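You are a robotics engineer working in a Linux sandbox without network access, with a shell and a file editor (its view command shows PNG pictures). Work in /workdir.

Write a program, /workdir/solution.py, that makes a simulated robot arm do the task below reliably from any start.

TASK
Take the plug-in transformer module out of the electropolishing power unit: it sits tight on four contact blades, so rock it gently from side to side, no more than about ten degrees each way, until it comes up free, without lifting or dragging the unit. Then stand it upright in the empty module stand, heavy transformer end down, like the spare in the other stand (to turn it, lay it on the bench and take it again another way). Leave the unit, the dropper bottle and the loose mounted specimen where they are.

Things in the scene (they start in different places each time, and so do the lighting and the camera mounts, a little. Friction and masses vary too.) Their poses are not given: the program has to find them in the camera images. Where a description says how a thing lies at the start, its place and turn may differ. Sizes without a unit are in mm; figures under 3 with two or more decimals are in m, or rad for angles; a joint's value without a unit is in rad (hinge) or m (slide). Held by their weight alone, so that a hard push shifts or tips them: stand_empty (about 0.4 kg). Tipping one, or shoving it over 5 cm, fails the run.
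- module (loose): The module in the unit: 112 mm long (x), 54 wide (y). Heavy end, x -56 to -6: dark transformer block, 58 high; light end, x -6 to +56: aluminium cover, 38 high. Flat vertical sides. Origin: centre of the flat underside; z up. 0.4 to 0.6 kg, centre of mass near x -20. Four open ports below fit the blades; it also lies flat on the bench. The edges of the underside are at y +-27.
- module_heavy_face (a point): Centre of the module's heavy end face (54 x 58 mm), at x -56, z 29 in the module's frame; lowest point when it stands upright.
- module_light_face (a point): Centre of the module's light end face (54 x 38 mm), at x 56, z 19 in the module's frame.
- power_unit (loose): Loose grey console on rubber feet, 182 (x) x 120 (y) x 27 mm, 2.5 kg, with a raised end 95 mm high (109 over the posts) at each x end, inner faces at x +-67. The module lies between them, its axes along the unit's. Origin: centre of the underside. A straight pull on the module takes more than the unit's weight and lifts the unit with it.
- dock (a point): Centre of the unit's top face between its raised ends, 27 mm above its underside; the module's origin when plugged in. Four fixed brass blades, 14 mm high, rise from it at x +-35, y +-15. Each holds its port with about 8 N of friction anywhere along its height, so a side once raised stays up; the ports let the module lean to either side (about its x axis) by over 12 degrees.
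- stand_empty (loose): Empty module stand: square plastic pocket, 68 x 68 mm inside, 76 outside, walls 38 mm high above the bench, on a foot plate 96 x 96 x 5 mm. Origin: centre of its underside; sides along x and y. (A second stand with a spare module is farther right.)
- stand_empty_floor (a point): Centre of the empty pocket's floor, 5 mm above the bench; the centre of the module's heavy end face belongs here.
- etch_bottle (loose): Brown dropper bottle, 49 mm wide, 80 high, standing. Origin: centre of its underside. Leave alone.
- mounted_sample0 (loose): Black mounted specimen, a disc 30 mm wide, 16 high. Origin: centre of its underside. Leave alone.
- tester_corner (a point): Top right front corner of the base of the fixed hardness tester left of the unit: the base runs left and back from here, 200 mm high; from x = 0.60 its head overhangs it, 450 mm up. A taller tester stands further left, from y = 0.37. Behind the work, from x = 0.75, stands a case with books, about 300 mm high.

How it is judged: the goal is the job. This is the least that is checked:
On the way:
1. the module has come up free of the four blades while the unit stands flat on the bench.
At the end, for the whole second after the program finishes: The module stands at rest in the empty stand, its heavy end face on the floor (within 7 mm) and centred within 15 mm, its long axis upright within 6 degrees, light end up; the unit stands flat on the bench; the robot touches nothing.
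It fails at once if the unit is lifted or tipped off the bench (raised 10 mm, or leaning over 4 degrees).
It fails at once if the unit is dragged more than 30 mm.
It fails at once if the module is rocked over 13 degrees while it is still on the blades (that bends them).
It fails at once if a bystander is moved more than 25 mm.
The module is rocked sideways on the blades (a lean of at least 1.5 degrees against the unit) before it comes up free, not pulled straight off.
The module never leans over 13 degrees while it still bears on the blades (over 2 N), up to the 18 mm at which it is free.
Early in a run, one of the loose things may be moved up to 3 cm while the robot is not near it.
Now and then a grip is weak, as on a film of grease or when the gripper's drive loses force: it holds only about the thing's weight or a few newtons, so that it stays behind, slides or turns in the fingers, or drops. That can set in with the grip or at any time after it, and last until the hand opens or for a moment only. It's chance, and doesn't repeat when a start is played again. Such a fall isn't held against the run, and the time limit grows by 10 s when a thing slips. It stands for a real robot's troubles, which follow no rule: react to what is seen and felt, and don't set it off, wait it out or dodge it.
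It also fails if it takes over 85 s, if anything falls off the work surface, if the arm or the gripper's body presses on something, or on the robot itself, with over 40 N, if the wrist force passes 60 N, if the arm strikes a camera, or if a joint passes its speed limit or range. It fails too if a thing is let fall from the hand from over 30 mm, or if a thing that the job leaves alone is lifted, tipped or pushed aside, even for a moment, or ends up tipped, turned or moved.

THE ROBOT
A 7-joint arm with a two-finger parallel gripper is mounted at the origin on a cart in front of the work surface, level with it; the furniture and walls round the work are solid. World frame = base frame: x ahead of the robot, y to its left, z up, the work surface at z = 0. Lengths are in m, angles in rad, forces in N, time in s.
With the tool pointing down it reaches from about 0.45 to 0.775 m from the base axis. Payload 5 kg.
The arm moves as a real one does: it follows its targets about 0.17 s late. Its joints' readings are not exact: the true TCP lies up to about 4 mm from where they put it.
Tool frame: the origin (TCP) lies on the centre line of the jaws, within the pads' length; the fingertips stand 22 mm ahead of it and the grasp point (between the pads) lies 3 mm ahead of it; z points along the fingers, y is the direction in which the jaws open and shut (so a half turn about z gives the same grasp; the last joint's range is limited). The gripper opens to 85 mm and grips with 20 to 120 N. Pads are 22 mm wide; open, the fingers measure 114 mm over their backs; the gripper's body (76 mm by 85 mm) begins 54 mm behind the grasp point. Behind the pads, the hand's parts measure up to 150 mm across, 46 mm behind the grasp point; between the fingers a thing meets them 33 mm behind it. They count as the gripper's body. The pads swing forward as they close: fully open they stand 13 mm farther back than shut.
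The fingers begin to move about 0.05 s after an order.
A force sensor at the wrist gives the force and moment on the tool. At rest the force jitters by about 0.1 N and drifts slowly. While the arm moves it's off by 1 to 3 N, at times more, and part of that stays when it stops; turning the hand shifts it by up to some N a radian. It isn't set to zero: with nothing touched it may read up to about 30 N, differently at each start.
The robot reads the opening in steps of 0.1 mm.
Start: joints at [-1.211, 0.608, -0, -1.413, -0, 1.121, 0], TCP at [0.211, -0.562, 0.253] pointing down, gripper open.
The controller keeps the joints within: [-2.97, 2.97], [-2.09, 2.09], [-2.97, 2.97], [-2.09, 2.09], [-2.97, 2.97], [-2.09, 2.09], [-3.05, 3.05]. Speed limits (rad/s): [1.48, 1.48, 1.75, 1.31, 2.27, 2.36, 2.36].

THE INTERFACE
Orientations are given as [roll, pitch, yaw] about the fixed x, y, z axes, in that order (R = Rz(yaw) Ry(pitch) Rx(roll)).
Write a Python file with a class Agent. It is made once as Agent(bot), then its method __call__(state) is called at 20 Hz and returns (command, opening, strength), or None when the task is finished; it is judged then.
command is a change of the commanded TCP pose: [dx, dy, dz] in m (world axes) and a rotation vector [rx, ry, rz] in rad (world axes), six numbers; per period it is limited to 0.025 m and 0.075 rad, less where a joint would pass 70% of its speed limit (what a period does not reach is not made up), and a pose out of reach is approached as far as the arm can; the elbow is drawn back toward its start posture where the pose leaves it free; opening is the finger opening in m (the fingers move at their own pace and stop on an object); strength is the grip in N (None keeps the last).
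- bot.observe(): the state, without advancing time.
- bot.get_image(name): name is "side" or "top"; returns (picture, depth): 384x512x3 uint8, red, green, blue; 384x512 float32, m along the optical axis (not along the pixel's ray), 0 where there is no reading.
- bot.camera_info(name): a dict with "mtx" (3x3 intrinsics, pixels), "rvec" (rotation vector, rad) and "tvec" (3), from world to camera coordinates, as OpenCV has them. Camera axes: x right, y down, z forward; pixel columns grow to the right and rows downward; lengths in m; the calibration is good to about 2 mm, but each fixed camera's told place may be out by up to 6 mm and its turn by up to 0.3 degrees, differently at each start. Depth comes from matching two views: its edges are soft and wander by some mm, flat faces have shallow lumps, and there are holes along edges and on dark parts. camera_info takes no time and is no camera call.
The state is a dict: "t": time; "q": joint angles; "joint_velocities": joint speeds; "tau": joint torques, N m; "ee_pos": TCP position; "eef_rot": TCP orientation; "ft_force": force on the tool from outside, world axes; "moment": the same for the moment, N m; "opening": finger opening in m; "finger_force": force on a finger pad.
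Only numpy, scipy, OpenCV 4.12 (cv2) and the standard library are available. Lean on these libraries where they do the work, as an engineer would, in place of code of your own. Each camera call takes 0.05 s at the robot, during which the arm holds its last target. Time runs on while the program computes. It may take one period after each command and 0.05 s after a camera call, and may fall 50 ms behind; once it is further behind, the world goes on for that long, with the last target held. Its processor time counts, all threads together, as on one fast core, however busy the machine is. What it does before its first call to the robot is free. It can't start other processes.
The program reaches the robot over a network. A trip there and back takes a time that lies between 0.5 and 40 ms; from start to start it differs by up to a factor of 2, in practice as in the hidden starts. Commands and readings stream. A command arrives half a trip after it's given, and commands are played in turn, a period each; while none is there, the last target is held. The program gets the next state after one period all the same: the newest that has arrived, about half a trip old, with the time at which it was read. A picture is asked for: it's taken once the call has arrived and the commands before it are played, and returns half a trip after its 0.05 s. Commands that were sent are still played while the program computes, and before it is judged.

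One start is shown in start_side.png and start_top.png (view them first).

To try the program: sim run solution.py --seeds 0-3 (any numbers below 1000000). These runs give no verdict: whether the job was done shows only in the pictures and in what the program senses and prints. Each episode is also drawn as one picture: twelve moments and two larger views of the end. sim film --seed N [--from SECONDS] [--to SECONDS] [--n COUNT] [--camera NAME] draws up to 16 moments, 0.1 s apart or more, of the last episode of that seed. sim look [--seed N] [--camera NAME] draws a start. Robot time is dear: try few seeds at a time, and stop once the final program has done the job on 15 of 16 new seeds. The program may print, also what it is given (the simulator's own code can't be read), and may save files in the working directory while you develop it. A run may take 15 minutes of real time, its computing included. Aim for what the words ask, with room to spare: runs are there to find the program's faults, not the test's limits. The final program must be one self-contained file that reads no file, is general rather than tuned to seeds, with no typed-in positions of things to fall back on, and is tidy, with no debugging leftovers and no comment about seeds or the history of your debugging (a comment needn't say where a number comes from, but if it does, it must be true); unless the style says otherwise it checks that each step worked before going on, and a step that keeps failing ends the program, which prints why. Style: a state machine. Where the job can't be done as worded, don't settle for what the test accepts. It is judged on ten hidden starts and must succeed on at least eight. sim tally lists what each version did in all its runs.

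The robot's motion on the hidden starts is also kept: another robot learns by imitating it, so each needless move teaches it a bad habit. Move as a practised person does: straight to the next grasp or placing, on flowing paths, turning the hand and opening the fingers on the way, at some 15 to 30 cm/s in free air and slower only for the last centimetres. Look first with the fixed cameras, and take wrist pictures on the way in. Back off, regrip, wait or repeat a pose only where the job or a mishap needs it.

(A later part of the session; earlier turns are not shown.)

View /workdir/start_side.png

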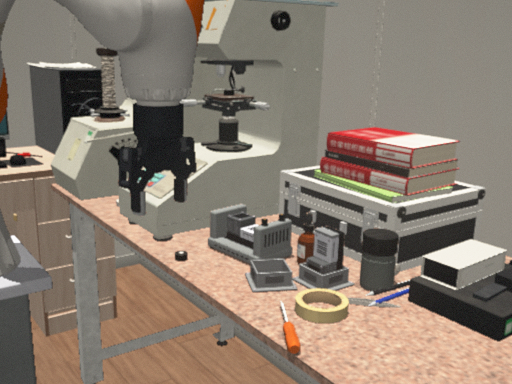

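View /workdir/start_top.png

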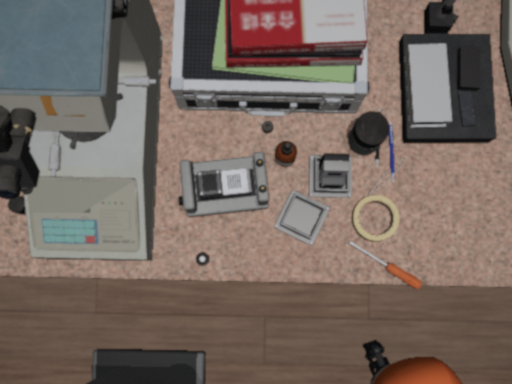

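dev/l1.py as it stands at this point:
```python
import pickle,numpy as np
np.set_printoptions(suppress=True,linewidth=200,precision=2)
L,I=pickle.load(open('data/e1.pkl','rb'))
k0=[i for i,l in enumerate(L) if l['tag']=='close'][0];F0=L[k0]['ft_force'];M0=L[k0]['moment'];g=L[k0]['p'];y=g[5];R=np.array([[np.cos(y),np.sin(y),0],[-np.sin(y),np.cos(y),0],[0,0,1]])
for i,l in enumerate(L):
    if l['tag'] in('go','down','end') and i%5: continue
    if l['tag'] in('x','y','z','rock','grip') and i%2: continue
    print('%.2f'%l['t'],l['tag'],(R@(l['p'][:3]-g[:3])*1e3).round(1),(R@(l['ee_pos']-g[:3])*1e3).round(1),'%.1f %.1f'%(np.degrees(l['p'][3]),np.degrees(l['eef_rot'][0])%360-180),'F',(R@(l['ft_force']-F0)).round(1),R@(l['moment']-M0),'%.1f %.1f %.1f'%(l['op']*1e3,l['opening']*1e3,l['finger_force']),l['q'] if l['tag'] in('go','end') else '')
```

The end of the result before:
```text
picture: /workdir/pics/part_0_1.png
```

```bash
cd /workdir; sim run dev/e1.py --seeds 1; python3 dev/l1.py
```

```text
seed 1: ran (26.87 s)
  peaks (forces smoothed over 0.04 s; joint_speed as a share of its limit): {'wrist_N': 25.75, 'joint_speed': 0.7}
seed 1 drawn, picture: /workdir/pics/film_8_1.png
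1 run
0.00  [ 157.9 -450.7  188.3] [ 157.9 -450.7  188.3] 0.0 0.0 F [ 0.1 -0.  -0.1] [ 0.01 -0.   -0.  ] 85.0 85.4 0.0 
0.32 go [ 154.1 -439.7  186.2] [ 157.7 -450.1  188.2] 0.0 -0.0 F [ 0.2 -0.6  0.3] [-0.02 -0.   -0.  ] 85.0 85.0 0.0 [-1.21  0.61  0.   -1.41 -0.    1.12  0.  ]
0.57 go [ 142.8 -407.7  179.9] [ 153.2 -437.1  185.6] 0.0 -0.0 F [ 0.1 -0.3  0.6] [-0.04 -0.03 -0.  ] 85.0 85.0 0.0 [-1.19  0.6   0.   -1.43 -0.    1.11  0.03]
0.82 go [ 125.4 -357.8  170.1] [ 141.8 -404.1  179.2] 0.0 -0.0 F [-0.1 -0.8 -0.3] [-0.03 -0.01 -0.01] 85.0 85.0 0.0 [-1.14  0.59  0.01 -1.47 -0.    1.08  0.09]
1.07 go [ 103.4 -295.   157.8] [ 124.3 -353.6  169.3] 0.0 -0.0 F [ 0.2 -1.1  0.1] [-0.03 -0.01 -0.  ] 85.0 85.0 0.0 [-1.05  0.58  0.02 -1.51 -0.01  1.05  0.19]
1.32 go [  79.  -225.4  144.2] [ 102.5 -290.5  157. ] 0.0 -0.0 F [ 0.4 -0.3  0.9] [-0.01 -0.01 -0.01] 85.0 85.0 0.0 [-0.94  0.59  0.03 -1.54 -0.02  1.02  0.31]
1.57 go [  54.6 -155.7  130.5] [  78.2 -221.2  143.4] 0.0 -0.0 F [-0.3 -0.1 -0.6] [ 0.  0. -0.] 85.0 85.0 0.0 [-0.82  0.61  0.03 -1.53 -0.02  0.99  0.45]
1.82 go [ 32.5 -92.9 118.2] [  54.  -152.2  129.9] 0.0 -0.0 F [-0.5  0.5  0.2] [ 0.    0.01 -0.  ] 85.0 85.0 0.0 [-0.7   0.66  0.04 -1.5  -0.03  0.99  0.58]
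2.07 go [ 15.1 -43.  108.4] [ 32.2 -90.4 117.8] 0.0 0.0 F [-0.4  0.1 -0.2] [ 0.02  0.   -0.01] 85.0 85.0 0.0 [-0.59  0.71  0.04 -1.44 -0.03  0.99  0.69]
2.32 go [  3.9 -11.  102.2] [ 15.  -41.8 108.3] 0.0 0.0 F [-0.2  1.3  0.2] [0.03 0.   0.  ] 85.0 85.0 0.0 [-0.51  0.76  0.04 -1.38 -0.03  1.01  0.77]
2.57 go [  0.   0. 100.] [  4.  -11.2 102.2] 0.0 0.0 F [-0.4  0.6 -0.7] [ 0.04  0.01 -0.01] 85.0 85.0 0.0 [-0.47  0.79  0.04 -1.33 -0.03  1.02  0.82]
2.82 go [  0.   0. 100.] [  0.3  -0.8 100.1] 0.0 0.0 F [ 0.1 -0.1  0.1] [0.   0.01 0.  ] 85.0 85.0 0.0 [-0.45  0.81  0.03 -1.31 -0.03  1.02  0.83]
3.07 go [  0.   0. 100.] [  0.  -0. 100.] 0.0 -0.0 F [ 0.1 -0.4  0. ] [-0.02 -0.01  0.01] 85.0 85.0 0.0 [-0.44  0.81  0.03 -1.31 -0.02  1.03  0.83]
3.48 down [ 0.   0.  85.4] [ 0.   0.  99.1] 0.0 0.0 F [0.2 0.2 0.5] [-0.    0.01 -0.01] 85.0 85.0 0.0 
3.73 down [ 0.  0. 50.] [ 0.1  0.1 82.3] 0.0 0.0 F [0.  0.5 0.1] [-0.   -0.01 -0.  ] 85.0 85.0 0.0 
3.98 down [ 0.   0.  14.6] [ 0.1  0.1 47.6] 0.0 0.0 F [-0.3 -0.5 -0.8] [ 0.   -0.   -0.01] 85.0 85.0 0.0 
4.22 down [0. 0. 0.] [ 0.   0.  14.4] 0.0 -0.0 F [ 0.4  0.1 -1.2] [ 0.01 -0.01  0.  ] 85.0 85.0 0.0 
4.47 down [0. 0. 0.] [-0.1 -0.1  1.1] 0.0 -0.0 F [ 0.2 -0.1 -0.3] [-0.01  0.    0.  ] 85.0 85.0 0.0 
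4.72 down [0. 0. 0.] [-0. -0.  0.] 0.0 -0.0 F [ 0.2 -0.  -0.1] [-0.   -0.01 -0.  ] 85.0 85.0 0.0 
4.88 close [0. 0. 0.] [ 0. -0.  0.] 0.0 -0.0 F [0. 0. 0.] [0. 0. 0.] 84.0 85.0 0.0 
5.08 close [0. 0. 0.] [0. 0. 0.] 0.0 0.0 F [-0.2 -0.1 -0. ] [ 0.   -0.   -0.01] 83.0 85.0 0.0 
5.13 close [0. 0. 0.] [ 0. -0.  0.] 0.0 0.0 F [ 0.1  0.2 -0.1] [-0.   -0.   -0.01] 82.0 84.2 0.0 
5.18 close [0. 0. 0.] [ 0. -0.  0.] 0.0 0.0 F [-0.  -0.1  0. ] [ 0.01  0.01 -0.  ] 81.0 83.2 0.0 
5.23 close [0. 0. 0.] [ 0. -0.  0.] 0.0 -0.0 F [-0.  -0.1  0. ] [-0.01 -0.    0.  ] 80.0 82.2 0.0 
5.28 close [0. 0. 0.] [ 0. -0.  0.] 0.0 0.0 F [-0.  -0.1 -0.3] [ 0.01 -0.    0.  ] 79.0 81.1 0.0 
5.33 close [0. 0. 0.] [ 0. -0.  0.] 0.0 0.0 F [-0.1 -0.1 -0.4] [ 0. -0. -0.] 78.0 80.1 0.0 
5.38 close [0. 0. 0.] [-0. -0. -0.] 0.0 0.0 F [ 0.1 -0.1  0.2] [-0.01 -0.02  0.01] 77.0 79.1 0.0 
5.43 close [0. 0. 0.] [ 0. -0.  0.] 0.0 0.0 F [ 0.3  0.1 -0.1] [-0.    0.01  0.01] 76.0 78.1 0.0 
5.48 close [0. 0. 0.] [-0.  0.  0.] 0.0 0.0 F [-0.2 -0.  -0.3] [-0.01  0.   -0.01] 75.0 77.2 0.0 
5.53 close [0. 0. 0.] [ 0. -0.  0.] 0.0 -0.0 F [0.2 0.  0.2] [-0.01 -0.01 -0.  ] 74.0 76.2 0.0 
5.58 close [0. 0. 0.] [0. 0. 0.] 0.0 0.0 F [-0.1 -0.3  0.1] [-0.01 -0.01 -0.  ] 73.0 75.2 0.0 
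5.63 close [0. 0. 0.] [-0. -0.  0.] 0.0 -0.0 F [ 0.1  0.2 -0. ] [ 0.01 -0.01 -0.  ] 72.0 74.2 0.0 
5.68 close [0. 0. 0.] [ 0. -0.  0.] 0.0 0.0 F [ 0.2 -0.1 -0.1] [-0.01  0.   -0.01] 71.0 73.2 0.0 
5.73 close [0. 0. 0.] [-0.  0.  0.] 0.0 0.0 F [ 0.1 -0.  -0. ] [-0. -0.  0.] 70.0 72.2 0.0 
5.78 close [0. 0. 0.] [ 0. -0. -0.] 0.0 0.0 F [ 0.2  0.  -0.2] [-0. -0. -0.] 69.0 71.2 0.0 
5.83 close [0. 0. 0.] [ 0. -0. -0.] 0.0 -0.0 F [ 0.2 -0.1 -0. ] [-0.02 -0.02 -0.01] 68.0 70.2 0.0 
5.88 close [0. 0. 0.] [ 0. -0.  0.] 0.0 -0.0 F [ 0.  -0.1 -0.1] [-0.    0.01 -0.  ] 67.0 69.2 0.0 
5.93 close [0. 0. 0.] [ 0. -0.  0.] 0.0 -0.0 F [ 0.3 -0.  -0.2] [ 0.   -0.01  0.01] 66.0 68.2 0.0 
5.98 close [0. 0. 0.] [ 0. -0.  0.] 0.0 0.0 F [ 0.1 -0.2 -0. ] [-0.01 -0.01 -0.01] 65.0 67.2 0.0 
6.03 close [0. 0. 0.] [-0.  0.  0.] 0.0 0.0 F [ 0.2 -0.3  0. ] [-0.01  0.   -0.01] 64.0 66.2 0.0 
6.08 close [0. 0. 0.] [ 0. -0.  0.] 0.0 -0.0 F [ 0.2 -0.1 -0. ] [-0.01 -0.01 -0.01] 63.0 65.1 0.0 
6.13 close [0. 0. 0.] [0. 0. 0.] 0.0 0.0 F [ 0.1  0.1 -0. ] [-0.01 -0.01  0.01] 62.0 64.1 0.0 
6.18 close [0. 0. 0.] [-0.  0.  0.] 0.0 0.0 F [ 0.2 -0.1  0. ] [-0.01 -0.01 -0.01] 61.0 63.1 0.0 
6.23 close [0. 0. 0.] [ 0. -0.  0.] 0.0 0.0 F [ 0.1  0.1 -0.3] [ 0.   -0.01 -0.01] 60.0 62.1 0.0 
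6.28 close [0. 0. 0.] [0. 0. 0.] 0.0 0.0 F [ 0.1 -0.1 -0.3] [-0.01 -0.    0.01] 59.0 61.2 0.0 
6.33 close [0. 0. 0.] [ 0. -0.  0.] 0.0 -0.0 F [-0.3 -0.2 -0.1] [-0.01  0.   -0.  ] 58.0 60.2 0.0 
6.38 close [0. 0. 0.] [0. 0. 0.] 0.0 0.0 F [-0.  -0.1 -0.2] [-0.02 -0.   -0.  ] 57.0 59.2 0.0 
6.43 close [0. 0. 0.] [0. 0. 0.] 0.0 0.0 F [-0.1  0.3  0.1] [-0.01 -0.    0.01] 56.0 58.2 0.0 
6.48 close [0. 0. 0.] [-0. -0. -0.] 0.0 -0.0 F [ 0.1  0.1 -0.1] [ 0. -0.  0.] 55.0 57.2 0.0 
6.53 close [0. 0. 0.] [ 0. -0.  0.] 0.0 0.0 F [-0.  -0.2 -0.3] [-0.01  0.    0.  ] 54.0 56.2 0.0 
6.58 close [0. 0. 0.] [ 0. -0.  0.] 0.0 0.0 F [-0.1  0.2  0.8] [0.22 0.02 0.02] 53.0 55.2 0.7 
6.63 close [0.  0.3 0. ] [0.  0.3 0.1] 0.0 0.0 F [-1.3  5.3  3.3] [0.92 0.13 0.07] 53.0 54.2 2.2 
6.68 close [0.  0.6 0. ] [0.  0.4 0.3] 0.0 0.0 F [-0.7  3.2  4.6] [0.58 0.19 0.16] 53.0 53.8 20.8 
6.73 close [0.  0.9 0. ] [0.  0.4 0.3] 0.0 0.0 F [-0.7  2.9  4.7] [0.54 0.15 0.17] 53.0 53.8 20.8 
6.78 close [0.  0.9 0. ] [0.  0.4 0.3] 0.0 0.0 F [-0.9  1.6  5.6] [0.22 0.21 0.17] 52.0 53.8 20.9 
6.83 close [0.  0.9 0. ] [0.  0.5 0.2] 0.0 0.0 F [-1.2 -0.6  6.8] [-0.19  0.27  0.14] 51.0 53.8 20.9 
6.88 close [0.  0.6 0. ] [0.  0.5 0.2] 0.0 0.0 F [-1.9 -2.8  8.4] [-0.58  0.32  0.12] 51.0 53.8 20.9 
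6.93 close [0.  0.3 0. ] [0.  0.6 0.2] 0.0 -0.0 F [-2.2 -4.5  9.3] [-0.81  0.38  0.09] 51.0 53.8 21.0 
6.98 close [0. 0. 0.] [0.  0.6 0.2] 0.0 -0.0 F [-2.2 -5.   9.6] [-0.9  0.4  0.1] 51.0 53.8 21.0 
7.03 close [-0.  -0.3  0. ] [0.  0.6 0.2] 0.0 -0.0 F [-2.1 -3.7  9.2] [-0.69  0.38  0.13] 51.0 53.8 21.0 
7.08 close [-0.  -0.3  0. ] [0.1 0.6 0.2] 0.0 -0.0 F [-1.4 -1.7  8. ] [-0.27  0.25  0.13] 50.0 53.8 20.8 
7.13 close [-0.  -0.3  0. ] [0.1 0.5 0.3] 0.0 0.0 F [-0.6  0.5  6.2] [0.07 0.08 0.11] 49.0 53.8 20.7 
7.18 close [0. 0. 0.] [0.1 0.4 0.3] 0.0 0.0 F [-0.   2.5  4.5] [0.5  0.04 0.12] 49.0 53.8 20.7 
7.23 close [0.  0.3 0. ] [0.1 0.4 0.3] 0.0 0.0 F [0.3 4.2 3.7] [0.77 0.   0.12] 49.0 53.8 20.7 
7.28 close [0.  0.6 0. ] [0.1 0.3 0.3] 0.0 0.1 F [0.4 4.9 3.2] [ 0.87 -0.03  0.14] 49.0 53.8 20.7 
7.33 close [0.  0.9 0. ] [0.1 0.4 0.3] 0.0 0.1 F [0.  4.  3.7] [0.71 0.01 0.14] 49.0 53.8 20.7 
7.38 close [0.  1.2 0. ] [0.  0.4 0.3] 0.0 0.0 F [-0.9  2.3  5.2] [0.34 0.18 0.15] 49.0 53.8 20.8 
7.43 close [0.  1.2 0. ] [0.  0.5 0.3] 0.0 0.0 F [-1.1  0.2  7. ] [-0.13  0.24  0.14] 48.0 53.8 21.0 
7.48 grip [0.  1.2 0. ] [0.  0.6 0.2] 0.0 0.0 F [-1.7 -2.9  8.4] [-0.6   0.28  0.12] 0.0 53.8 21.0 
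7.58 grip [0.  1.2 0. ] [0.1 0.7 0.4] 0.0 -0.0 F [-2.9 -8.1 17. ] [-1.48  0.57 -0.06] 0.0 53.2 84.3 
7.68 grip [0.  1.2 0. ] [0.1 0.8 0.4] 0.0 -0.0 F [-3.3 -9.3 17.5] [-1.71  0.63 -0.06] 0.0 53.2 84.4 
7.78 grip [0.  1.2 0. ] [0.1 0.8 0.4] 0.0 -0.0 F [-3.4 -9.7 17.3] [-1.76  0.65 -0.05] 0.0 53.2 84.4 
7.88 grip [0.  1.2 0. ] [0.1 0.8 0.4] 0.0 -0.0 F [-3.6 -9.9 17.7] [-1.78  0.66 -0.02] 0.0 53.2 84.4 
7.98 grip [0.  1.2 0. ] [0.1 0.8 0.4] 0.0 -0.0 F [-3.5 -9.9 17.6] [-1.81  0.64 -0.02] 0.0 53.2 84.4 
8.08 grip [0.  1.2 0. ] [0.1 0.8 0.4] 0.0 -0.0 F [-3.5 -9.8 17.8] [-1.79  0.62 -0.02] 0.0 53.2 84.4 
8.18 grip [0.  1.2 0. ] [0.1 0.8 0.4] 0.0 -0.0 F [-3.5 -9.5 17.6] [-1.8   0.63 -0.01] 0.0 53.2 84.4 
8.28 y [0.  1.7 0. ] [0.1 0.8 0.4] 0.0 -0.0 F [-3.7 -9.8 17.6] [-1.79  0.63 -0.03] 0.0 53.2 84.4 
8.38 y [0.  1.7 0. ] [0.1 0.9 0.4] 0.0 -0.1 F [ -3.9 -11.9  19.1] [-2.24  0.67 -0.08] 0.0 53.2 84.6 
8.48 y [0.  1.7 0. ] [0.1 0.9 0.4] 0.0 -0.1 F [ -4.3 -13.9  20.4] [-2.63  0.76 -0.08] 0.0 53.2 84.8 
8.58 y [0.  1.7 0. ] [0.1 1.  0.4] 0.0 -0.1 F [ -4.4 -14.3  20.6] [-2.69  0.74 -0.19] 0.0 53.2 84.8 
8.68 y [0.  1.7 0. ] [0.1 1.  0.4] 0.0 -0.1 F [ -4.5 -14.5  20.9] [-2.72  0.75 -0.15] 0.0 53.2 84.8 
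8.78 y [0.  1.7 0. ] [0.1 1.  0.4] 0.0 -0.1 F [ -4.4 -14.6  20.7] [-2.71  0.72 -0.15] 0.0 53.2 84.8 
8.88 y [0.  1.2 0. ] [0.1 1.  0.4] 0.0 -0.1 F [ -4.3 -14.6  20.9] [-2.74  0.72 -0.12] 0.0 53.2 84.8 
8.98 y [0.  1.2 0. ] [0.2 1.  0.4] 0.0 -0.1 F [ -4.3 -14.1  20.5] [-2.64  0.68 -0.11] 0.0 53.2 84.8 
9.08 y [0.  1.2 0. ] [0.2 0.8 0.4] 0.0 -0.1 F [ -2.6 -11.1  17.8] [-2.05  0.42 -0.15] 0.0 53.2 84.8 
9.18 y [0.  1.2 0. ] [0.2 0.8 0.4] 0.0 -0.1 F [-2.1 -9.8 17. ] [-1.84  0.38 -0.18] 0.0 53.2 84.6 
9.28 y [0.  1.2 0. ] [0.2 0.8 0.4] 0.0 -0.0 F [-2.3 -9.3 16.7] [-1.78  0.36 -0.17] 0.0 53.2 84.5 
9.38 y [0.  1.2 0. ] [0.2 0.8 0.4] 0.0 -0.0 F [-2.3 -9.5 16.7] [-1.73  0.39 -0.17] 0.0 53.2 84.5 
9.48 y [0.  1.2 0. ] [0.2 0.8 0.4] 0.0 -0.0 F [-2.7 -9.  16.9] [-1.68  0.42 -0.16] 0.0 53.2 84.5 
9.58 z [0.  1.2 0.5] [0.2 0.9 0.4] 0.0 -0.0 F [-2.7 -9.1 16.6] [-1.66  0.47 -0.14] 0.0 53.2 84.5 
9.68 z [0.  1.2 0.5] [0.2 0.8 0.5] 0.0 -0.0 F [-1.6 -7.7 10.3] [-1.42  0.26 -0.15] 0.0 53.2 83.8 
9.78 z [0.  1.2 0.5] [0.1 0.8 0.5] 0.0 -0.0 F [-0.  -5.9  5.4] [-1.15  0.01 -0.14] 0.0 53.2 83.3 
9.88 z [0.  1.2 0.5] [0.1 0.8 0.5] 0.0 -0.0 F [ 0.3 -5.7  4.3] [-1.07 -0.09 -0.14] 0.0 53.2 83.1 
9.98 z [0.  1.2 0.5] [0.1 0.8 0.5] 0.0 -0.0 F [ 0.1 -5.5  3.9] [-1.05 -0.09 -0.13] 0.0 53.2 83.1 
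10.08 z [0.  1.2 0.5] [0.1 0.8 0.5] 0.0 -0.0 F [ 0.5 -5.5  4. ] [-1.04 -0.09 -0.14] 0.0 53.2 83.1 
10.18 z [0.  1.2 0. ] [0.1 0.8 0.5] 0.0 -0.0 F [ 0.3 -5.5  3.8] [-1.04 -0.1  -0.15] 0.0 53.2 83.1 
10.28 z [0.  1.2 0. ] [0.1 0.8 0.5] 0.0 -0.0 F [ 0.2 -5.7  4.9] [-1.1  -0.05 -0.13] 0.0 53.2 83.0 
10.38 z [0.  1.2 0. ] [0.2 0.8 0.4] 0.0 -0.0 F [-1.7 -7.7 13.2] [-1.44  0.28 -0.15] 0.0 53.2 83.6 
10.48 z [0.  1.2 0. ] [0.2 0.8 0.4] 0.0 -0.0 F [-2.6 -8.8 16. ] [-1.6   0.42 -0.14] 0.0 53.2 83.9 
10.58 z [0.  1.2 0. ] [0.2 0.8 0.4] 0.0 -0.0 F [-2.6 -8.9 16.7] [-1.65  0.48 -0.16] 0.0 53.2 83.9 
10.68 z [0.  1.2 0. ] [0.2 0.9 0.4] 0.0 -0.0 F [-2.8 -9.1 16.8] [-1.66  0.5  -0.16] 0.0 53.2 84.0 
10.78 z [0.  1.2 0. ] [0.2 0.8 0.4] 0.0 -0.0 F [-3.1 -8.9 16.7] [-1.66  0.49 -0.16] 0.0 53.2 84.0 
10.88 x [0.5 1.2 0. ] [0.2 0.8 0.4] 0.0 -0.0 F [-2.7 -8.8 17.1] [-1.67  0.5  -0.15] 0.0 53.2 84.0 
10.98 x [0.5 1.2 0. ] [0.2 0.8 0.4] 0.0 -0.1 F [ -5.3 -10.1  18.8] [-1.85  0.95 -0.18] 0.0 53.2 84.3 
11.08 x [0.5 1.2 0. ] [0.3 0.8 0.4] 0.0 -0.1 F [ -6.9 -10.7  20.2] [-1.91  1.18 -0.18] 0.0 53.2 84.5 
11.18 x [0.5 1.2 0. ] [0.4 0.8 0.4] 0.0 -0.1 F [ -7.  -10.6  19.9] [-1.93  1.24 -0.2 ] 0.0 53.2 84.5 
11.28 x [0.5 1.2 0. ] [0.4 0.8 0.4] 0.0 -0.1 F [ -7.  -10.6  20.2] [-1.94  1.27 -0.22] 0.0 53.2 84.5 
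11.38 x [0.5 1.2 0. ] [0.4 0.8 0.4] 0.0 -0.1 F [ -7.1 -10.4  20.1] [-1.93  1.26 -0.21] 0.0 53.2 84.5 
11.48 x [0.  1.2 0. ] [0.4 0.8 0.4] 0.0 -0.1 F [ -7.3 -10.5  20.2] [-1.89  1.3  -0.22] 0.0 53.2 84.5 
11.58 x [0.  1.2 0. ] [0.3 0.8 0.4] 0.0 -0.1 F [ -6.7 -10.   19.7] [-1.87  1.22 -0.19] 0.0 53.2 84.5 
11.68 x [0.  1.2 0. ] [0.3 0.9 0.4] 0.0 -0.0 F [-3.2 -9.1 16.9] [-1.67  0.57 -0.19] 0.0 53.2 84.6 
11.78 x [0.  1.2 0. ] [0.3 0.9 0.4] 0.0 -0.0 F [-1.9 -8.8 16. ] [-1.63  0.36 -0.16] 0.0 53.2 84.5 
11.88 x [0.  1.2 0. ] [0.3 0.9 0.4] 0.0 -0.0 F [-1.8 -8.6 15.9] [-1.61  0.29 -0.14] 0.0 53.2 84.5 
11.98 x [0.  1.2 0. ] [0.3 0.9 0.4] 0.0 -0.0 F [-1.5 -8.5 15.8] [-1.62  0.27 -0.13] 0.0 53.2 84.5 
12.08 x [0.  1.2 0. ] [0.3 0.9 0.4] 0.0 -0.0 F [-1.3 -8.6 15.9] [-1.61  0.28 -0.14] 0.0 53.2 84.5 
12.18 rock [0.  0.2 1. ] [0.3 0.9 0.4] 0.9 -0.0 F [-1.5 -8.7 15.9] [-1.61  0.27 -0.13] 0.0 53.2 84.4 
12.28 rock [ 0.  -1.1  2. ] [0.2 0.8 0.5] 2.6 0.0 F [ 0.5 -5.7  7.8] [-1.3  -0.08 -0.18] 0.0 53.2 83.3 
12.38 rock [ 0.  -2.1  2.8] [0.  0.2 0.8] 4.1 0.7 F [ 1.5 -1.2 -0.7] [-0.73 -0.22 -0.06] 0.0 53.2 83.5 
12.48 rock [ 0.  -2.7  3.3] [-0.  -0.7  1.4] 5.4 2.1 F [ 1.5  1.2 -6.5] [ 0.05 -0.27  0.06] 0.0 53.2 84.7 
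12.58 rock [ 0.  -3.1  3.5] [-0.1 -1.7  2.1] 6.3 3.6 F [  1.6   2.3 -10.3] [ 0.16 -0.27  0.05] 0.0 53.2 85.4 
12.68 rock [ 0.  -3.3  3.7] [-0.1 -2.6  2.6] 6.9 4.8 F [ 1.8  0.9 -9.5] [-0.18 -0.26  0.02] 0.0 53.2 85.5 
12.78 rock [ 0.  -3.4  4.1] [-0.1 -3.2  3. ] 7.0 5.9 F [ 1.2 -0.9 -7.7] [-0.62 -0.17 -0.03] 0.0 53.2 85.6 
12.88 rock [ 0.  -3.3  4.4] [-0.1 -3.6  3.2] 6.7 6.5 F [ 1.8 -0.8 -9.6] [-0.71 -0.21 -0.04] 0.0 53.2 85.6 
12.98 rock [ 0.  -2.9  4.6] [-0.1 -3.8  3.5] 5.9 6.8 F [  2.4   0.7 -13.3] [-0.3  -0.3  -0.05] 0.0 53.2 85.9 
13.08 rock [ 0.  -2.3  4.7] [-0.1 -3.7  3.7] 4.8 6.6 F [  2.5   0.6 -14.2] [-0.28 -0.27 -0.04] 0.0 53.2 86.3 
13.18 rock [ 0.  -1.5  4.8] [-0.1 -3.4  4. ] 3.4 6.0 F [  2.3   0.3 -12.6] [-0.27 -0.27 -0.03] 0.0 53.2 86.3 
13.28 rock [ 0.  -0.6  5.2] [-0.1 -2.8  4.2] 1.7 5.0 F [ 1.3 -0.7 -7.8] [-0.33 -0.19 -0.05] 0.0 53.2 86.8 
13.38 rock [0.  0.2 5.7] [-0.  -2.   4.4] 0.0 3.8 F [ 0.7 -1.1 -5.6] [-0.24 -0.16 -0.04] 0.0 53.2 87.1 
13.48 rock [0.  1.1 6.1] [-0.  -1.1  4.7] -1.7 2.2 F [ 1.3 -0.6 -6.1] [ 0.   -0.15 -0.01] 0.0 53.2 87.2 
13.58 rock [0.  2.  6.5] [-0.1 -0.2  5.2] -3.4 0.6 F [ 1.2  0.4 -7.2] [ 0.34 -0.17  0.01] 0.0 53.2 86.9 
13.68 rock [0.  2.9 6.8] [-0.1  0.8  5.6] -4.8 -1.1 F [ 1.6  2.2 -8.3] [ 0.61 -0.18  0.05] 0.0 53.2 86.8 
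13.78 rock [0.  3.7 7. ] [-0.1  1.8  6. ] -5.9 -2.7 F [ 1.5  2.2 -8.7] [ 0.74 -0.18  0.09] 0.0 53.2 86.8 
13.88 rock [0.  4.2 7.3] [-0.1  2.7  6.3] -6.7 -4.2 F [ 1.8  2.2 -8.7] [ 0.77 -0.16  0.09] 0.0 53.2 86.8 
13.98 rock [0.  4.5 7.6] [-0.1  3.4  6.6] -7.0 -5.4 F [ 1.3  2.  -9.1] [ 0.78 -0.16  0.12] 0.0 53.2 86.7 
14.08 rock [0.  4.5 7.8] [-0.1  4.   6.8] -6.9 -6.3 F [  1.8   1.8 -11. ] [ 0.76 -0.19  0.11] 0.0 53.2 86.7 
14.18 rock [0.  4.4 7.9] [-0.2  4.3  7. ] -6.3 -6.7 F [  2.6   1.9 -13. ] [ 0.78 -0.23  0.12] 0.0 53.2 86.6 
14.28 rock [0.  3.9 8. ] [-0.1  4.3  7.1] -5.4 -6.8 F [  2.5   1.1 -14. ] [ 0.66 -0.26  0.11] 0.0 53.2 86.5 
14.38 rock [0.  3.2 8. ] [-0.2  4.1  7.2] -4.1 -6.4 F [  2.5  -0.3 -14.3] [ 0.4  -0.23  0.07] 0.0 53.2 86.4 
14.48 rock [0.  2.3 8.2] [-0.2  3.7  7.4] -2.6 -5.6 F [  1.5  -1.5 -10.9] [-0.08 -0.19  0.01] 0.0 53.2 86.6 
14.58 rock [0.  1.3 8.6] [-0.1  3.   7.6] -0.9 -4.5 F [ 0.9 -2.5 -6.8] [-0.49 -0.15 -0.05] 0.0 53.2 87.1 
14.68 rock [0.  0.2 9.1] [-0.1  2.3  7.8] 0.9 -3.1 F [ 1.  -2.1 -5.9] [-0.53 -0.14 -0.07] 0.0 53.2 87.1 
14.78 rock [ 0.  -0.8  9.5] [-0.1  1.3  8.1] 2.6 -1.5 F [ 1.4 -1.5 -6.5] [-0.46 -0.13 -0.04] 0.0 53.2 87.1 
14.88 rock [ 0.  -1.7  9.8] [-0.1  0.3  8.5] 4.1 0.2 F [ 1.4 -1.  -7.8] [-0.38 -0.16 -0.05] 0.0 53.2 87.1 
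14.98 rock [ 0.  -2.4 10.1] [-0.1 -0.7  8.9] 5.4 1.9 F [ 1.5 -0.7 -8.6] [-0.39 -0.18 -0.04] 0.0 53.2 87.0 
15.08 rock [ 0.  -3.  10.4] [-0.1 -1.7  9.2] 6.3 3.5 F [ 2.  -1.  -8.8] [-0.45 -0.19 -0.05] 0.0 53.2 86.9 
15.18 rock [ 0.  -3.4 10.6] [-0.1 -2.5  9.5] 6.9 4.8 F [  1.9  -1.  -10.1] [-0.49 -0.2  -0.05] 0.0 53.2 86.9 
15.28 rock [ 0.  -3.5 10.7] [-0.1 -3.2  9.8] 7.0 5.8 F [  1.9  -0.7 -11.4] [-0.49 -0.2  -0.07] 0.0 53.2 86.9 
15.38 rock [ 0.  -3.3 10.9] [-0.1 -3.6 10. ] 6.7 6.5 F [  2.5   0.1 -12. ] [-0.39 -0.22 -0.06] 0.0 53.2 86.7 
15.48 rock [ 0.  -3.  11.6] [ 0.  -3.6 10.5] 5.9 6.8 F [ 1.  -0.7 -4.5] [-0.2  -0.15 -0.03] 0.0 53.2 87.8 
15.58 rock [ 0.  -2.4 12.1] [-0.  -3.5 10.7] 4.8 6.6 F [ 1.4 -0.4 -6.6] [-0.13 -0.13 -0.01] 0.0 53.2 87.5 
15.68 rock [ 0.  -1.6 12.5] [-0.1 -3.3 11.1] 3.4 6.0 F [ 0.9  0.8 -9.3] [ 0.01 -0.07  0.01] 0.0 53.2 87.2 
15.78 rock [ 0.  -0.7 12.8] [-0.1 -2.8 11.5] 1.7 5.1 F [ 1.2  0.5 -9.9] [ 0.02 -0.09  0.02] 0.0 53.2 87.1 
15.88 rock [ 0.   0.3 13.1] [-0.1 -2.  11.9] 0.0 3.8 F [ 1.3  0.3 -8.9] [ 0.02 -0.11  0.03] 0.0 53.2 87.1 
15.98 rock [ 0.   1.3 13.4] [-0.1 -1.1 12.3] -1.7 2.2 F [ 1.4  0.5 -9.2] [ 0.11 -0.12  0.02] 0.0 53.2 87.1 
16.08 rock [ 0.   2.1 14.1] [ 0.  -0.1 12.8] -3.4 0.6 F [ 0.4 -0.3 -4.6] [-0.03  0.03  0.01] 0.0 53.2 87.6 
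16.18 rock [ 0.   2.9 14.6] [-0.1  0.8 13.1] -4.8 -1.1 F [-0.3 -0.1 -4.5] [0.03 0.02 0.  ] 0.0 53.2 87.6 
16.28 rock [ 0.   3.5 15.1] [-0.1  1.7 13.6] -5.9 -2.8 F [ 0.1  0.1 -4.8] [0.11 0.03 0.01] 0.0 53.2 87.5 
16.38 rock [ 0.   3.9 15.6] [-0.1  2.5 14.1] -6.7 -4.2 F [ 0.2  0.3 -4.4] [ 0.15  0.03 -0.  ] 0.0 53.2 87.5 
16.48 rock [ 0.   4.1 16.2] [-0.1  3.2 14.7] -7.0 -5.4 F [ 0.3 -0.1 -4.4] [0.2  0.03 0.  ] 0.0 53.2 87.4 
16.58 rock [ 0.   4.1 16.7] [-0.1  3.7 15.2] -6.9 -6.3 F [ 0.1  0.2 -4.7] [ 0.23  0.03 -0.01] 0.0 53.2 87.4 
16.68 rock [ 0.   3.8 17.3] [-0.1  4.  15.7] -6.3 -6.7 F [ 0.1  0.3 -4.4] [ 0.24  0.03 -0.  ] 0.0 53.2 87.4 
16.78 rock [ 0.   3.3 18. ] [-0.1  4.  16.3] -5.4 -6.8 F [ 0.   0.  -4.6] [0.25 0.02 0.  ] 0.0 53.2 87.4 
16.88 rock [ 0.   2.6 18.6] [-0.2  3.8 16.9] -4.1 -6.4 F [ 0.3  0.3 -4.6] [0.25 0.03 0.  ] 0.0 53.2 87.4 
16.98 rock [ 0.   1.8 19.2] [-0.1  3.4 17.5] -2.6 -5.6 F [ 0.2  0.1 -4.2] [0.2  0.04 0.  ] 0.0 53.2 87.4 
17.08 rock [ 0.   0.9 19.8] [-0.1  2.8 18.1] -0.9 -4.5 F [ 0.3  0.1 -4.6] [0.17 0.02 0.  ] 0.0 53.2 87.4 
17.18 rock [ 0.  -0.  20.4] [-0.1  2.  18.7] 0.9 -3.1 F [-0.2  0.1 -4.6] [0.11 0.03 0.  ] 0.0 53.2 87.4 
17.28 rock [ 0.  -0.9 21. ] [-0.1  1.1 19.3] 2.6 -1.4 F [ 0.3  0.4 -4.5] [ 0.04  0.02 -0.  ] 0.0 53.2 87.4 
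17.38 rock [ 0.  -1.8 21.4] [-0.1  0.2 19.9] 4.1 0.3 F [-0.1  0.  -5. ] [-0.02  0.03 -0.02] 0.0 53.2 87.4 
17.48 rock [ 0.  -2.5 21.9] [-0.1 -0.7 20.5] 5.4 1.9 F [ 0.1  0.1 -4.5] [-0.07  0.02  0.  ] 0.0 53.2 87.4 
17.58 rock [ 0.  -3.  22.4] [-0.1 -1.6 21. ] 6.3 3.5 F [ 0.1  0.1 -4.5] [-0.12  0.02  0.  ] 0.0 53.2 87.4 
17.68 rock [ 0.  -3.3 23. ] [-0.1 -2.3 21.5] 6.9 4.8 F [-0.1 -0.6 -4.5] [-0.19  0.02 -0.01] 0.0 53.2 87.4 
17.78 rock [ 0.  -3.3 23.5] [-0.1 -2.9 22. ] 7.0 5.9 F [-0.1 -0.  -4.5] [-0.23  0.02 -0.  ] 0.0 53.2 87.4 
17.88 end [ 0.  -3.3 24.1] [-0.1 -3.3 22.6] 6.7 6.5 F [ 0.1 -0.1 -4.1] [-0.26  0.03 -0.02] 0.0 53.2 87.4 [-0.5   0.88  0.06 -1.42  0.05  0.76  0.74]
18.28 end [ 0.  -3.3 30.4] [-0.1 -3.6 24.5] 2.4 6.2 F [ 0.1 -0.4 -4.4] [-0.26  0.03 -0.01] 0.0 53.2 87.4 [-0.5   0.87  0.05 -1.42  0.05  0.77  0.74]
18.53 end [ 0.  -3.3 33.8] [-0.1 -3.4 30.3] 0.0 2.2 F [ 0.   0.1 -3.7] [-0.07  0.02 -0.01] 0.0 53.2 87.4 [-0.45  0.89  0.02 -1.37  0.02  0.86  0.79]
18.78 end [ 0.  -3.3 33.8] [-0.1 -3.3 33.4] 0.0 0.1 F [-0.  -0.1 -4.4] [-0.01  0.02  0.01] 0.0 53.2 87.4 [-0.43  0.9  -0.   -1.34  0.    0.9   0.81]
19.03 end [ 0.  -3.3 33.8] [-0.1 -3.4 33.6] 0.0 -0.0 F [ 0.5 -0.2 -4.3] [-0.    0.05  0.02] 0.0 53.2 87.4 [-0.43  0.9  -0.   -1.34  0.    0.91  0.81]
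19.44 end [ 0.  -3.3 45.3] [-0.1 -3.4 33.9] 0.0 -0.0 F [ 0.1  0.2 -5.3] [-0.    0.04 -0.  ] 0.0 53.2 87.4 [-0.43  0.9  -0.   -1.34  0.    0.91  0.81]
19.69 end [ 0.  -3.3 84.4] [-0.2 -3.5 48.6] 0.0 -0.0 F [ 0.4 -0.5 -5.2] [-0.    0.03 -0.01] 0.0 53.2 87.4 [-0.43  0.87 -0.   -1.34  0.    0.93  0.81]
19.94 end [  0.   -3.3 129.1] [ 0.  -3.3 87.4] 0.0 -0.0 F [ 0.1 -0.1 -4.9] [-0.02  0.03  0.  ] 0.0 53.2 87.4 [-0.43  0.82 -0.   -1.32  0.    1.    0.81]
20.19 end [  0.   -3.3 153.1] [  0.1  -3.2 129.8] 0.0 -0.0 F [-0.4 -0.2 -3.3] [-0.01  0.02 -0.  ] 0.0 53.2 87.4 [-0.43  0.77 -0.   -1.3   0.    1.08  0.81]
20.44 end [  0.   -3.3 153.8] [  0.   -3.3 151.3] 0.0 0.0 F [-0.   0.5 -3.9] [-0.    0.03  0.  ] 0.0 53.2 87.4 [-0.43  0.74 -0.   -1.28  0.    1.12  0.81]
20.69 end [  0.   -3.3 153.8] [ -0.1  -3.4 153.5] 0.0 -0.0 F [ 0.4 -0.1 -4.5] [0.   0.03 0.01] 0.0 53.2 87.4 [-0.43  0.74 -0.   -1.28  0.    1.12  0.81]
21.10 end [  1.   -4.9 153.8] [ -0.1  -3.4 153.6] 0.0 -0.0 F [ 0.3 -0.1 -4.4] [-0.01  0.03  0.01] 0.0 53.2 87.4 [-0.43  0.74 -0.   -1.28  0.    1.12  0.81]
21.35 end [ 11.3 -22.6 153.8] [  1.6  -6.5 153.6] 0.0 -0.0 F [-1.   0.5 -4.5] [ 0.05  0.04 -0.  ] 0.0 53.2 87.4 [-0.44  0.75  0.   -1.27  0.01  1.14  0.8 ]
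21.60 end [ 30.3 -55.3 153.8] [ 12.6 -25.2 153.4] 0.0 -0.1 F [-0.3 -0.4 -4.5] [ 0.04 -0.17 -0.01] 0.0 53.2 87.4 [-0.52  0.78  0.03 -1.21  0.06  1.23  0.73]
21.85 end [ 53.  -94.2 153.8] [ 31.9 -57.7 153.2] 0.0 -0.2 F [ 0.7  0.4 -3.8] [ 0.03 -0.56 -0.01] 0.0 53.2 87.4 [-0.64  0.87  0.07 -1.09  0.12  1.42  0.63]
22.10 end [  73.3 -129.   153.8] [ 54.4 -95.6 153.2] 0.0 -0.2 F [ 0.3  0.3 -4.7] [ 0.01 -0.97  0.02] 0.0 53.2 87.4 [-0.75  1.    0.1  -0.9   0.18  1.67  0.55]
22.35 end [  85.6 -150.2  153.8] [  74.  -129.1  153.4] 0.0 -0.1 F [ 1.5 -1.  -4.8] [-0.03 -1.33  0.03] 0.0 53.2 87.5 [-0.82  1.14  0.12 -0.69  0.21  1.91  0.52]
22.60 end [  87.8 -153.9  153.8] [  84.8 -148.9  153.1] 0.0 -0.1 F [ 0.8 -0.5 -5.2] [-0.04 -1.5   0.04] 0.0 53.2 87.5 [-0.87  1.25  0.2  -0.53  0.18  2.07  0.53]
22.85 end [  87.8 -153.9  153.8] [  86.5 -153.2  153. ] 0.0 -0.0 F [ 0.7  0.1 -5.5] [-0.01 -1.5   0.02] 0.0 53.2 87.5 [-0.91  1.27  0.33 -0.5   0.08  2.09  0.56]
23.10 end [  87.8 -153.9  153.8] [  86.6 -153.4  153.1] 0.0 -0.0 F [ 0.4  0.1 -5.2] [-0.   -1.49  0.02] 0.0 53.2 87.5 [-0.91  1.28  0.33 -0.5   0.08  2.09  0.57]
23.50 end [  81.  -153.   153.8] [  86.1 -153.3  153. ] 0.0 -0.0 F [ 0.6 -0.  -5.4] [-0.01 -1.51  0.02] 0.0 53.2 87.5 [-0.91  1.27  0.34 -0.5   0.08  2.09  0.57]
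23.75 end [  62.5 -150.6  153.8] [  78.4 -152.2  152.9] 0.0 -0.0 F [ 1.  -0.  -5.3] [-0.07 -1.52  0.02] 0.0 53.2 87.5 [-0.94  1.23  0.34 -0.6   0.11  2.02  0.61]
24.00 end [  37.2 -147.3  153.8] [  60.1 -149.8  153. ] 0.0 0.0 F [-0.1  0.5 -5.2] [-0.25 -1.48  0.01] 0.0 53.2 87.5 [-0.99  1.13  0.35 -0.81  0.17  1.87  0.7 ]
24.25 end [  11.9 -144.   153.8] [  35.8 -146.5  153.1] 0.0 0.1 F [ 1.  -0.2 -4.6] [-0.49 -1.43  0.02] 0.0 53.2 87.5 [-1.04  1.02  0.35 -1.03  0.26  1.69  0.79]
24.50 end [  -6.6 -141.7  153.8] [  11.1 -143.4  153.3] 0.0 0.1 F [ 0.5  0.  -5.5] [-0.68 -1.3   0.04] 0.0 53.2 87.5 [-1.09  0.92  0.35 -1.24  0.36  1.52  0.85]
24.75 end [ -13.4 -140.8  153.8] [  -6.6 -141.3  153.2] 0.0 0.0 F [-0.5 -0.4 -6.2] [-0.85 -1.2   0.05] 0.0 53.2 87.5 [-1.12  0.85  0.34 -1.38  0.43  1.4   0.89]
25.00 end [ -13.4 -140.8  153.8] [ -12.9 -140.6  153.2] 0.0 -0.0 F [ 0.4 -0.7 -5.4] [-0.89 -1.17  0.03] 0.0 53.2 87.5 [-1.12  0.82  0.34 -1.43  0.45  1.35  0.9 ]
25.25 end [ -13.4 -140.8  153.8] [ -13.4 -140.5  153.1] 0.0 -0.0 F [ 0.4 -0.6 -5.3] [-0.91 -1.18  0.03] 0.0 53.2 87.5 [-1.12  0.82  0.34 -1.43  0.46  1.35  0.9 ]
```

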